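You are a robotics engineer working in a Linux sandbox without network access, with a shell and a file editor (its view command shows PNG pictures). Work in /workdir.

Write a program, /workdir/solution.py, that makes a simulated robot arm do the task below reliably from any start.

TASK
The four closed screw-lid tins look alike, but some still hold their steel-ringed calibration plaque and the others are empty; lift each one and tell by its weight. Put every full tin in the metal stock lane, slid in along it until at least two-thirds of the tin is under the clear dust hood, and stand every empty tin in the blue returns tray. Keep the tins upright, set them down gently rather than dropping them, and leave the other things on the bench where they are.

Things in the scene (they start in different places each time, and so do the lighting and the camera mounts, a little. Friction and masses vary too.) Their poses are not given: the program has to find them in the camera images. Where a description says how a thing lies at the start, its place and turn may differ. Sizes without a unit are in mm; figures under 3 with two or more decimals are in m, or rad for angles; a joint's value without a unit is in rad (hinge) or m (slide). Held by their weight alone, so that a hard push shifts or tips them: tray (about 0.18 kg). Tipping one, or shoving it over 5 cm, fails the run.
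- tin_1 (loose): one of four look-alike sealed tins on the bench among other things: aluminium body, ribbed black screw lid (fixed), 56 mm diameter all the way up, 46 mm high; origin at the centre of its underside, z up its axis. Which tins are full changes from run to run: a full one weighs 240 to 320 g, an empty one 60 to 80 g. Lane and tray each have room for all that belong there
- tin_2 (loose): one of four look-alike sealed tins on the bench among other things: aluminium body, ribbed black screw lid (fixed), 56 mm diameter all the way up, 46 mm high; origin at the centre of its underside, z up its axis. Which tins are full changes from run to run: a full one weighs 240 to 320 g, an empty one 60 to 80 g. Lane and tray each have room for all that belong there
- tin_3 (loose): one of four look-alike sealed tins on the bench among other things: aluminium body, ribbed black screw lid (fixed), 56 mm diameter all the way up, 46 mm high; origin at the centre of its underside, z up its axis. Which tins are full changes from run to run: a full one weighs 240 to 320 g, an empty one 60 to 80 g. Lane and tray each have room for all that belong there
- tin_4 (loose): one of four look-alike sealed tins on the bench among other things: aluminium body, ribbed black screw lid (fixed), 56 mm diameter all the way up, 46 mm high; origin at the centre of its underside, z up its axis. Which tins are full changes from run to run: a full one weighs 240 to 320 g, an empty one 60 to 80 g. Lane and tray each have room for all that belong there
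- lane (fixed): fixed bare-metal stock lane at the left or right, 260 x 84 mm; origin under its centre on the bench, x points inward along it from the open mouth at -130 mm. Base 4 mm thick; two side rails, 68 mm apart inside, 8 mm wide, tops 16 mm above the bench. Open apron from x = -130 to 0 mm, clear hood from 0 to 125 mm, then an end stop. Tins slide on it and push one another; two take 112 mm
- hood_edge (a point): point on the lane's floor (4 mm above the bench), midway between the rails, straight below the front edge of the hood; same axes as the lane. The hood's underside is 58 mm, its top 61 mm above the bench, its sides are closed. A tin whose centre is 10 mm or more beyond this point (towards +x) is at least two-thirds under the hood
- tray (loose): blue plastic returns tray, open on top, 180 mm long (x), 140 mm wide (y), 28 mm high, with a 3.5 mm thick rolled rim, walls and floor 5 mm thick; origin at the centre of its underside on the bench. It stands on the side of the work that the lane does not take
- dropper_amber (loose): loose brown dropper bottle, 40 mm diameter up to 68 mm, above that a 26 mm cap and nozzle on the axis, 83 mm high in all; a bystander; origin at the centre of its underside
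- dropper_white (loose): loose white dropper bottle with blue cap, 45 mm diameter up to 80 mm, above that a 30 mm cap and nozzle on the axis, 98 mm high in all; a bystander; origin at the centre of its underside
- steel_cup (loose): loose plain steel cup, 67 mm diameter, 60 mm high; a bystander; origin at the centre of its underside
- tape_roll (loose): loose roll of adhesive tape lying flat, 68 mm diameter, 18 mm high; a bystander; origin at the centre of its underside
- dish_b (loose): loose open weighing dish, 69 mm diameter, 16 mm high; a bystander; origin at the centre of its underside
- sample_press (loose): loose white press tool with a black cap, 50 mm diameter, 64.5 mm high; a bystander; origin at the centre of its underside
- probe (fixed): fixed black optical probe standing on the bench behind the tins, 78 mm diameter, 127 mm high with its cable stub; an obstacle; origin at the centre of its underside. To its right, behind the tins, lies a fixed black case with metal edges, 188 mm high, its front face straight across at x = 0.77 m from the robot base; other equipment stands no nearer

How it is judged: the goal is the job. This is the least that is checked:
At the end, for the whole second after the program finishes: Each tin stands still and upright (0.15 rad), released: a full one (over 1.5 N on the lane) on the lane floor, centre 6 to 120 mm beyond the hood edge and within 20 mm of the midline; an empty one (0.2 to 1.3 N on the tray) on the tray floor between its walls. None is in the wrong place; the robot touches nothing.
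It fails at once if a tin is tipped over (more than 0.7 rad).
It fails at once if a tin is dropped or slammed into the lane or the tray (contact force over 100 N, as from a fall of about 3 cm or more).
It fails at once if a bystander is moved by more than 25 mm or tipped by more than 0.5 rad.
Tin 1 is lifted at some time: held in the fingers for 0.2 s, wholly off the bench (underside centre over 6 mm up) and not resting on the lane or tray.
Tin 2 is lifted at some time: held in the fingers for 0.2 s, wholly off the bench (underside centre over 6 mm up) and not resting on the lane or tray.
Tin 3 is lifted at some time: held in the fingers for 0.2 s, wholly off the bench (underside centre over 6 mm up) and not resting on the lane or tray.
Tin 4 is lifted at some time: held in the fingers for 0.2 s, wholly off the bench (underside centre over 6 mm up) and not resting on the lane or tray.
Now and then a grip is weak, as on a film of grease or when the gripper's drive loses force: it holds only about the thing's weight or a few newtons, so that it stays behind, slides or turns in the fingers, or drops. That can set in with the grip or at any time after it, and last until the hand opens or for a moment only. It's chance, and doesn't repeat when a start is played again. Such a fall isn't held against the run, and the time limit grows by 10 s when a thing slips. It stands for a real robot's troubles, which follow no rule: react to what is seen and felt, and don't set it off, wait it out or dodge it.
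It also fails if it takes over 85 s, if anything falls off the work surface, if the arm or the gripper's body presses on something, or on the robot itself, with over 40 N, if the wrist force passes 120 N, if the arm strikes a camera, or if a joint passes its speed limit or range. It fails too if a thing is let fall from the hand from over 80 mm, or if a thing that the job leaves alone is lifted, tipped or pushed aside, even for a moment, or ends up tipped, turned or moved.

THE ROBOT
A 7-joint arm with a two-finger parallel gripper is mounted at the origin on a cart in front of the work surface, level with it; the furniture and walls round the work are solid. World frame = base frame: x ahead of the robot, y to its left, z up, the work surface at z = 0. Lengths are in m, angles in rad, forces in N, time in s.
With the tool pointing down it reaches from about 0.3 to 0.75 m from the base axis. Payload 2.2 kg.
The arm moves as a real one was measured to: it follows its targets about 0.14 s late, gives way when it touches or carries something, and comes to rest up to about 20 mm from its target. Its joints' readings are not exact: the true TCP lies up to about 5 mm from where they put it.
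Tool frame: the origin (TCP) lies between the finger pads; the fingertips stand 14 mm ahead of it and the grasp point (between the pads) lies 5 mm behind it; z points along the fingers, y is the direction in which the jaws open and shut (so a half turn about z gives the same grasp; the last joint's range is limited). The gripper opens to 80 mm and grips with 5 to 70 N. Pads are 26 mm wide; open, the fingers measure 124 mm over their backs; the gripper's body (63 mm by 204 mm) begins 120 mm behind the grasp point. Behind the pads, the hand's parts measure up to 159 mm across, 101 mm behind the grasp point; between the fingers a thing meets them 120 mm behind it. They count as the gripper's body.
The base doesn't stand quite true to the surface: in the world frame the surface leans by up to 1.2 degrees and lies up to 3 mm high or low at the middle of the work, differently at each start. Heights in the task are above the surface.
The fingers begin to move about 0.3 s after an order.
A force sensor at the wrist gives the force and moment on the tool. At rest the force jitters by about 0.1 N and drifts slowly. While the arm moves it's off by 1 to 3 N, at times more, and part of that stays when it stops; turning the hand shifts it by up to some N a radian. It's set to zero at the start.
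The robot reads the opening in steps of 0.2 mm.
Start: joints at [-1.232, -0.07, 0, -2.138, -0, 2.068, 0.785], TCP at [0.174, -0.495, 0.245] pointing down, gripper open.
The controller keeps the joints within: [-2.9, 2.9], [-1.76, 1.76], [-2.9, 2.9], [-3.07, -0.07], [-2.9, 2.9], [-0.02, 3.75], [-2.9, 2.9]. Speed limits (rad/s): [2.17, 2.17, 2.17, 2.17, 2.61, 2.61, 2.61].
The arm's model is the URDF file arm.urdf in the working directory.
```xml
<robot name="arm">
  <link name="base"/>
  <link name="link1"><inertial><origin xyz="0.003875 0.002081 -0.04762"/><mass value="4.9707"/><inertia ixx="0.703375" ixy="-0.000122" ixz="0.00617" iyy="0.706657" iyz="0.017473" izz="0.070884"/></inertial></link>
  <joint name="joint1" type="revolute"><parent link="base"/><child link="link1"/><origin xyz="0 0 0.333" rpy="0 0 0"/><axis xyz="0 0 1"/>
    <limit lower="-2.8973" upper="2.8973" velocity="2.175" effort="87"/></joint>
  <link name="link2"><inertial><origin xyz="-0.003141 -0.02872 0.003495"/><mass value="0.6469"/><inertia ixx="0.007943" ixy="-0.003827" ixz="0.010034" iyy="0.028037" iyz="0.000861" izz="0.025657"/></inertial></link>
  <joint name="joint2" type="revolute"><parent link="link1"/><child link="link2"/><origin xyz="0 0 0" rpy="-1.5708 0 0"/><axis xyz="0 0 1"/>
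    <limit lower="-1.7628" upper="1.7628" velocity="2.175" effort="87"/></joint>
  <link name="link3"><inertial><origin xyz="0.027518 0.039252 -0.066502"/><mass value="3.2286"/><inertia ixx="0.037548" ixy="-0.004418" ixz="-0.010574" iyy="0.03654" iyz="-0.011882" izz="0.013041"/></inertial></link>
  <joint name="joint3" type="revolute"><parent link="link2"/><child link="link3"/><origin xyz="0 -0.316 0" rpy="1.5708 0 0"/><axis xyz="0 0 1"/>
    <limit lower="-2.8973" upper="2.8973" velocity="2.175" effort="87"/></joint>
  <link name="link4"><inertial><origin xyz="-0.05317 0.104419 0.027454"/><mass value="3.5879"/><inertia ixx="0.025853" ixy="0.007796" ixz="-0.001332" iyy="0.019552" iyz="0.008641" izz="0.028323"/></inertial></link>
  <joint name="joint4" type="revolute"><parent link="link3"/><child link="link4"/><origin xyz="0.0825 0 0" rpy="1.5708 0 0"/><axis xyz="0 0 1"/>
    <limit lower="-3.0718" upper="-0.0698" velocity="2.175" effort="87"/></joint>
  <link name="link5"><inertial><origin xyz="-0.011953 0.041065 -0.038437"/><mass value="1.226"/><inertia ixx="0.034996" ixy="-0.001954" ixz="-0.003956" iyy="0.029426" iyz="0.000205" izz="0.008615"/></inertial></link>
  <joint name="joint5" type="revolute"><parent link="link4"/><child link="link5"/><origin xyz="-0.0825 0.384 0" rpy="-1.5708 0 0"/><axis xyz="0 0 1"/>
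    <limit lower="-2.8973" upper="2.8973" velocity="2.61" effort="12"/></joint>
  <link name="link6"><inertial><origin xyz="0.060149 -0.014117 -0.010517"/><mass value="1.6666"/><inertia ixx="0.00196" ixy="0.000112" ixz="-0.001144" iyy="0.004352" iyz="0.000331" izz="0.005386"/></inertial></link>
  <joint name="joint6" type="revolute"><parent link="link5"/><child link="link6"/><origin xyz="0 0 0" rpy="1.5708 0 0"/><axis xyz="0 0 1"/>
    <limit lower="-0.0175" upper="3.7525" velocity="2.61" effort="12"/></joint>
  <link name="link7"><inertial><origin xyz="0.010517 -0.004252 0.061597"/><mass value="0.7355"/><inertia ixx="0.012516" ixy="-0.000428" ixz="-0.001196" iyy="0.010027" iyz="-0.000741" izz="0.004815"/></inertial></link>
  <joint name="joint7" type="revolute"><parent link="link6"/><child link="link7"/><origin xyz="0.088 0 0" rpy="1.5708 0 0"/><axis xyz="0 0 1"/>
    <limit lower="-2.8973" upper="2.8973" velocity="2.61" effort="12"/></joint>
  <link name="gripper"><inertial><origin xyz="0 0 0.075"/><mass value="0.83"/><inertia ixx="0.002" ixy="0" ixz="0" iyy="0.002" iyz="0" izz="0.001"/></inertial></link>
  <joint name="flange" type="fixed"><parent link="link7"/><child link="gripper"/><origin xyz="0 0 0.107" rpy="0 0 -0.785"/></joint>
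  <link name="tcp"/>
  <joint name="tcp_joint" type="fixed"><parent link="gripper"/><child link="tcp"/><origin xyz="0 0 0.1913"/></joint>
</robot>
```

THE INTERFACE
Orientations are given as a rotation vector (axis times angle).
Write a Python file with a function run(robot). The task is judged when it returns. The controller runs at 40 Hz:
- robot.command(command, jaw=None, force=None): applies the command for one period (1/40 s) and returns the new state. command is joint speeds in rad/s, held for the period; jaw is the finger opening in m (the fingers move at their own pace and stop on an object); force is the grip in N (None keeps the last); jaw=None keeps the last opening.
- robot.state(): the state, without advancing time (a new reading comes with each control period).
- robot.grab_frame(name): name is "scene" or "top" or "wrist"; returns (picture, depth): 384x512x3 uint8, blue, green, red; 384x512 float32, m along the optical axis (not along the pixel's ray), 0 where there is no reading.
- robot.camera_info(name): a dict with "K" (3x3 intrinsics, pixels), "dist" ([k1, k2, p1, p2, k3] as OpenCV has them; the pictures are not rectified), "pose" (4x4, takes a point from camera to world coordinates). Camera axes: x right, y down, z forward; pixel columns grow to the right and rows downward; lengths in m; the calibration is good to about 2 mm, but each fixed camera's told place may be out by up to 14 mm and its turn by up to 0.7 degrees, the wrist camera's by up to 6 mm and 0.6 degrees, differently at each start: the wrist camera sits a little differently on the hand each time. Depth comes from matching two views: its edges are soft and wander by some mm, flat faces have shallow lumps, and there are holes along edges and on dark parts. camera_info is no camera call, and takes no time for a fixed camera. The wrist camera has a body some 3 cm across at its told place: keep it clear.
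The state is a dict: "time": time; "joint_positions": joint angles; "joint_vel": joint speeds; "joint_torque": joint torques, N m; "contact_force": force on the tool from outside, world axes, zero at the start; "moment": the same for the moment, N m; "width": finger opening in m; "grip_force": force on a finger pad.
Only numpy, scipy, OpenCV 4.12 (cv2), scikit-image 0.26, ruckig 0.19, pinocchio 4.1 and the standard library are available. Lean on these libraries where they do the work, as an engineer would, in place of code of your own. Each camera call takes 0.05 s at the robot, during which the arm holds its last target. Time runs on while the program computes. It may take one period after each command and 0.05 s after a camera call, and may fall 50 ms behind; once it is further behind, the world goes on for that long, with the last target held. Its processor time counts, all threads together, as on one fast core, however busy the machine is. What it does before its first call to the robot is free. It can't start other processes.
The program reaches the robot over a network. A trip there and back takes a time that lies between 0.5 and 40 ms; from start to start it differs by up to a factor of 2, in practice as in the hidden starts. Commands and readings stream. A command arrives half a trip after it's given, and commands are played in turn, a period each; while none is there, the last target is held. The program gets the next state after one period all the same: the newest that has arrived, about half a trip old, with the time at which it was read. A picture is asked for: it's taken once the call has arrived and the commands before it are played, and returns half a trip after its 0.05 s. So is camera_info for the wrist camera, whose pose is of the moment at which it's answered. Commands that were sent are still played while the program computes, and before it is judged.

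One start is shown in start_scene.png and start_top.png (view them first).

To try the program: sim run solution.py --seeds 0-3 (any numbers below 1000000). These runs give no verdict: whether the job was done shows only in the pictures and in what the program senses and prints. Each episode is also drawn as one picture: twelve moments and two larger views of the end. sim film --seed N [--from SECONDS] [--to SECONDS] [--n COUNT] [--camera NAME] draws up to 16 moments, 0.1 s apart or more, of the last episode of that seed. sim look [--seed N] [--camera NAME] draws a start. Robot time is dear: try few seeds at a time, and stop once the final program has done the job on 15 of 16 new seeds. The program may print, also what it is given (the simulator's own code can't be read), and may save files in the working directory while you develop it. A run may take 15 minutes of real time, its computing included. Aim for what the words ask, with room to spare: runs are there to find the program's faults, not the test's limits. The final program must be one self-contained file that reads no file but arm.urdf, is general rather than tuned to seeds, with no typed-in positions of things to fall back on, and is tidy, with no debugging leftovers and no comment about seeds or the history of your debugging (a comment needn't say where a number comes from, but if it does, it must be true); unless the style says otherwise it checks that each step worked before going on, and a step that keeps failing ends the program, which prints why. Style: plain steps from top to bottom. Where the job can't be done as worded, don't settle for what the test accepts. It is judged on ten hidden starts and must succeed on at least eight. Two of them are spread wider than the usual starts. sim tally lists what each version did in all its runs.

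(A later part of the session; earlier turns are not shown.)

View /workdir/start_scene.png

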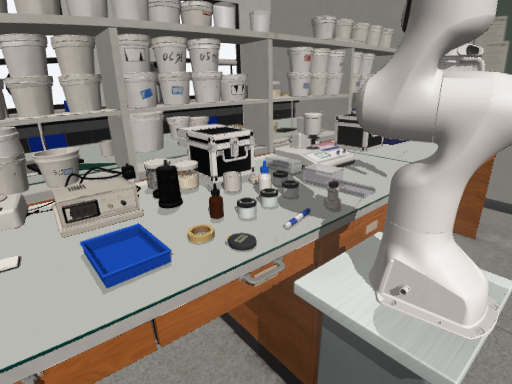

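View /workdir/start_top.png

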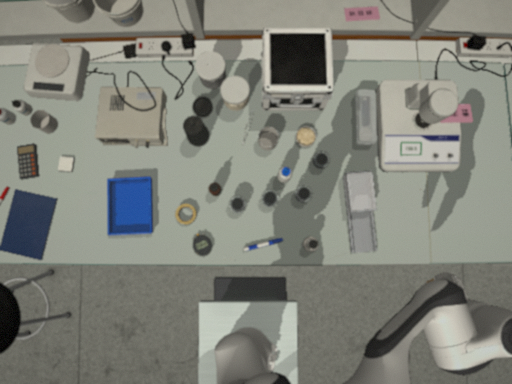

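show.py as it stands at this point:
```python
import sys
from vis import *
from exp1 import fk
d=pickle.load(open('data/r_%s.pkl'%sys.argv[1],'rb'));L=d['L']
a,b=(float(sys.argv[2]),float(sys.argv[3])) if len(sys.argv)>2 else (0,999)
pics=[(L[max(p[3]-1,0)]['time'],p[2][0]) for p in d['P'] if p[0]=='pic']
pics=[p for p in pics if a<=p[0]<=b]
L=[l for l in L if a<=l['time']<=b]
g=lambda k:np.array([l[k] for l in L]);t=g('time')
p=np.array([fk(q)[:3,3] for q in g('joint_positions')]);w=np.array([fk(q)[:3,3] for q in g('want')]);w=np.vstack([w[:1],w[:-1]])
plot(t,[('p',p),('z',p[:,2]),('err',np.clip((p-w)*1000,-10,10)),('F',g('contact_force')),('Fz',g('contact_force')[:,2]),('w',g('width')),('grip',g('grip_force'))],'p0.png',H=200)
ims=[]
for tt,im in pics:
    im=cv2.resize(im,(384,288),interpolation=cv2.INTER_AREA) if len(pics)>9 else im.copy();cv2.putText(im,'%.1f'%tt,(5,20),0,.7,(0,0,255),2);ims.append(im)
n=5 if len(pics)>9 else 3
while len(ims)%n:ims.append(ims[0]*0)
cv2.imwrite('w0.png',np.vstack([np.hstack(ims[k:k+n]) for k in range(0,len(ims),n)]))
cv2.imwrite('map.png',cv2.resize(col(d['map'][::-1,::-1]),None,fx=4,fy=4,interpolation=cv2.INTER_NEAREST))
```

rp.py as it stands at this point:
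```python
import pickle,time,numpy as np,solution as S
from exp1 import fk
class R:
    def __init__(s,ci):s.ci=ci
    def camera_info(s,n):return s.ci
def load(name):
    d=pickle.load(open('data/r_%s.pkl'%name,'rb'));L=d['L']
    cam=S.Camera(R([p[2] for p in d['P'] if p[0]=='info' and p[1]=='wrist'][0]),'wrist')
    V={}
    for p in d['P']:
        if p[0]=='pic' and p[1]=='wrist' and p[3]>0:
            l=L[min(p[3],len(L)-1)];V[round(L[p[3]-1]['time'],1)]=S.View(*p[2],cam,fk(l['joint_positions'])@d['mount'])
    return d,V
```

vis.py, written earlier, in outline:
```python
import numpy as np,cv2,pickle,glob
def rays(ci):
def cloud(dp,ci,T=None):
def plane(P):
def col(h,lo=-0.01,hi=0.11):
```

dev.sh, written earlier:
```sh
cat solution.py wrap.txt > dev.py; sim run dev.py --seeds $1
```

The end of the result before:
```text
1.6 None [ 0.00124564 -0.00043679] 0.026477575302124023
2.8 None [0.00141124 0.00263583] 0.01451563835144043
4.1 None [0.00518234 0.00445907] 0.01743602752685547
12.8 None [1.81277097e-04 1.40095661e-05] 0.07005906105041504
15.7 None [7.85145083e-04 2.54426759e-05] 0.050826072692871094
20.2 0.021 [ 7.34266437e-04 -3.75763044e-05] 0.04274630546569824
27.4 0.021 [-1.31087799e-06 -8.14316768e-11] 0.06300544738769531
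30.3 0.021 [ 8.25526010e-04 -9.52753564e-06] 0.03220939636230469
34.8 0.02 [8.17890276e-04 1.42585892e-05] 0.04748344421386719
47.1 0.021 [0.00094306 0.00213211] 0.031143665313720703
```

```bash
cd /workdir; sh dev.sh 1-4
```

```text
seed 1: ran (6.18 s, 0.18 s of it while the program computed)
  peaks (forces smoothed over 0.04 s; joint_speed as a share of its limit): {'wrist_N': 3.08, 'joint_speed': 0.49}
  printed:
      4.7 s  found the tray, the lane and four tins
      4.7 s  DBG grasp [ 0.522 -0.095] score -30.9 yaw 0.02 jaw 0.076
    stopped: there is no room for the fingers round tin B
    data/r_31072.pkl mount [  72.9   -0.9 -171.2]
seed 2: ran (58.35 s, 0.7 s of it while the program computed)
  peaks (forces smoothed over 0.04 s; joint_speed as a share of its limit): {'wrist_N': 4.54, 'joint_speed': 0.75}
  printed:
      7.8 s  found the tray, the lane and four tins
      7.8 s  DBG grasp [ 0.415 -0.16 ] score 19.3 yaw 0.23 jaw 0.076
     11.8 s  DBG 0.57 N base -0.08 slid -1.6 h 66.7 tilt 0.01 w 0.0526
     11.8 s  tin D weighs 0.57 N: empty
     15.0 s  DBG shift [  1.   -0.1 -37.4] inhand [-0.3 -0.6 13.6] tilt 0.01
     16.4 s  DBG touch err [ 0.4 -0.3  0.1] F 8.4
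     17.6 s  DBG lid h 51.4 tilt 0.03 tray [ 1.4 29.1] lane [-71.  747.7]
     17.6 s  tin D stands in the tray
     17.6 s  DBG grasp [0.572 0.222] score 17.6 yaw 0.77 jaw 0.076
     21.4 s  DBG 3.18 N base 0.07 slid -0.6 h 65.1 tilt 0.02 w 0.0526
     21.4 s  tin C weighs 3.18 N: full
     24.9 s  DBG lane moved [-1.   1.5]
     24.9 s  tin C: the tin is not in the hand
     27.5 s  DBG lid h 50.4 tilt 0.01 tray [  63.8 -717.5] lane [-48.5  -2.7]
     30.8 s  DBG pushed to 22.9 jam False F [-0.6  0.2 -0.1]
     32.3 s  tin C stands 22 mm beyond the hood's edge, by sight
     32.3 s  DBG grasp [ 0.615 -0.235] score 19.0 yaw 0.04 jaw 0.076
     36.3 s  DBG 0.84 N base 0.05 slid -0.6 h 66.4 tilt 0.01 w 0.0528
     36.3 s  tin B weighs 0.84 N: empty
     39.8 s  DBG shift [  0.4  -0.2 -35.6] inhand [ 0.5 -0.3 12.7] tilt 0.00
     41.1 s  DBG touch err [0.3 0.2 0.3] F 10.2
     42.4 s  DBG lid h 51.5 tilt 0.02 tray [-48.4 -18.2] lane [-122.7  702.2]
     42.4 s  tin B stands in the tray
     42.4 s  DBG grasp [ 0.59  -0.124] score 19.8 yaw 0.39 jaw 0.076
     47.1 s  DBG 3.04 N base -0.04 slid -0.7 h 66.0 tilt 0.01 w 0.0526
     47.1 s  tin A weighs 3.04 N: full
     49.6 s  DBG lane moved [-0.5  0.7]
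     49.6 s  tin A: the tin is not in the hand
     52.2 s  DBG lid h 50.5 tilt 0.02 tray [  63.3 -716.7] lane [-49.  -2.]
     55.5 s  DBG pushed to 22.7 jam False F [-0.8  0.2  0.4]
     57.0 s  tin A stands 22 mm beyond the hood's edge, by sight
     57.0 s  all four tins are in their places
    data/r_27488.pkl mount [  75.1   -5.8 -171.2]
seed 3: ran (63.97 s, 0.83 s of it while the program computed)
  peaks (forces smoothed over 0.04 s; joint_speed as a share of its limit): {'wrist_N': 5.73, 'joint_speed': 0.68}
  printed:
      5.8 s  found the tray, the lane and four tins
      5.8 s  DBG grasp [0.613 0.049] score 19.9 yaw -0.12 jaw 0.076
     10.5 s  DBG 2.52 N base -0.32 slid -1.0 h 66.1 tilt 0.02 w 0.0526
     10.5 s  tin C weighs 2.52 N: full
     13.5 s  DBG lane moved [-0.2  0. ]
     13.5 s  DBG shift [ -0.   -1.5 -27. ] inhand [-0.9  0.4 13. ] tilt 0.02
     14.8 s  DBG touch err [ 0.3  0.1 -0.4] F 5.3
     16.2 s  DBG lid h 50.5 tilt 0.03 tray [-179.2  642.5] lane [-49.5   0.1]
     19.5 s  DBG pushed to 22.7 jam False F [-0.5 -0.5  0.1]
     21.0 s  tin C stands 23 mm beyond the hood's edge, by sight
     21.0 s  DBG grasp [ 0.496 -0.162] score 19.3 yaw -0.52 jaw 0.076
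     25.9 s  DBG 0.13 N base -0.18 slid 19.9 h 46.3 tilt 0.03 w 0.0531
     25.9 s  tin D: the tin slid 20 mm in the fingers
     28.8 s  DBG lid h 45.8 tilt 0.02 tray [-30.3 187.8] lane [   6.8 -475.2]
     28.8 s  DBG grasp [ 0.496 -0.161] score 19.3 yaw -0.51 jaw 0.076
     32.2 s  DBG 2.51 N base -0.26 slid -1.2 h 66.1 tilt 0.02 w 0.0509
     32.2 s  tin D weighs 2.51 N: full
     35.3 s  DBG lane moved [-0.4 -0.2]
     35.3 s  DBG shift [  0.6  -1.2 -27.4] inhand [-0.5 -0.  13.2] tilt 0.02
     36.6 s  DBG touch err [ 0.2  0.4 -0.1] F 5.0
     38.0 s  DBG lid h 50.6 tilt 0.02 tray [-179.6  643. ] lane [-49.6   0.7]
     41.3 s  DBG pushed to 22.7 jam False F [-0.6 -0.1  0.1]
     42.8 s  tin D stands 19 mm beyond the hood's edge, by sight
     42.8 s  DBG grasp [ 0.666 -0.133] score 19.1 yaw 0.00 jaw 0.076
     48.2 s  DBG 0.84 N base -0.08 slid -0.9 h 66.4 tilt 0.02 w 0.0509
     48.2 s  tin B weighs 0.84 N: empty
     50.7 s  DBG shift [  0.5  -1.2 -36.6] inhand [-0.1  1.  12.9] tilt 0.02
     52.1 s  DBG touch err [ 0.5 -0.3  0.2] F 5.1
     53.3 s  DBG lid h 51.5 tilt 0.02 tray [ 0.1 26.9] lane [   4.9 -638.9]
     53.3 s  tin B stands in the tray
     53.3 s  DBG grasp [ 0.652 -0.262] score 19.8 yaw 0.02 jaw 0.076
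     57.6 s  DBG 0.85 N base 0.03 slid -0.6 h 66.4 tilt 0.02 w 0.0509
     57.6 s  tin A weighs 0.85 N: empty
     60.0 s  DBG shift [  0.6  -0.4 -35.4] inhand [-0.4  0.5 12.7] tilt 0.02
     61.3 s  DBG touch err [ 0.2 -0.1 -0.2] F 7.2
     62.6 s  DBG lid h 51.5 tilt 0.01 tray [-49.  -18.3] lane [ -52.2 -673.6]
     62.6 s  tin A stands in the tray
     62.6 s  all four tins are in their places
    data/r_35712.pkl mount [  70.4   -5.3 -171.2]
seed 4: ran (6.82 s, 0.22 s of it while the program computed)
  peaks (forces smoothed over 0.04 s; joint_speed as a share of its limit): {'wrist_N': 3.1, 'joint_speed': 0.56}
  printed:
      5.3 s  found the tray, the lane and four tins
      5.3 s  DBG grasp [0.535 0.168] score -27.5 yaw -0.10 jaw 0.076
    stopped: there is no room for the fingers round tin A
    data/r_42880.pkl mount [  69.1   -5.1 -171.2]
seed 1 drawn, picture: /workdir/pics/film_39_1.png
seed 2 drawn, picture: /workdir/pics/film_39_2.png
seed 3 drawn, picture: /workdir/pics/film_39_3.png
seed 4 drawn, picture: /workdir/pics/film_39_4.png
4 run
```

```bash
cd /workdir; python3 show.py 31072; python3 -c "
from rp import *
import cv2
from vis import col
d,V=load('27488');print(V.keys())
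o=[]
for t in V:
  if abs(t-24.8)<.2 or abs(t-49.5)<.2:
    v=V[t];print(t,v.bench,v.bench_value,S.find_lids(v),v.value[245:265:5,250:280:5])
    o.append(np.hstack([cv2.cvtColor(v.value,8),col(v.height*v.valid),cv2.cvtColor(v.fingers.astype('uint8')*255,8)]))
cv2.imwrite('m.png',np.vstack(o))
"
```

View /workdir/map.png

View /workdir/m.png

```text
dict_keys([1.7, 2.7, 4.1, 5.7, 7.7, 9.0, 11.7, 14.9, 17.5, 18.6, 21.4, 24.8, 27.4, 32.2, 33.5, 36.2, 39.7, 42.3, 44.3, 47.0, 49.5, 52.1, 56.9])
24.8 [ 0.00612218  0.00442187 -0.00527478] 156.0 [] [[10 13  6  8 14 10]
 [ 8 12 10  9 12 11]
 [ 6 12 13 12  6  8]
 [12  8  6 11 10 11]]
49.5 [ 0.00633673  0.0045514  -0.00537478] 157.0 [] [[11 13 13  8  8 16]
 [ 8 10 11 13 12  7]
 [12 12 13 10 10 11]
 [16 11 12  7 11  8]]
```

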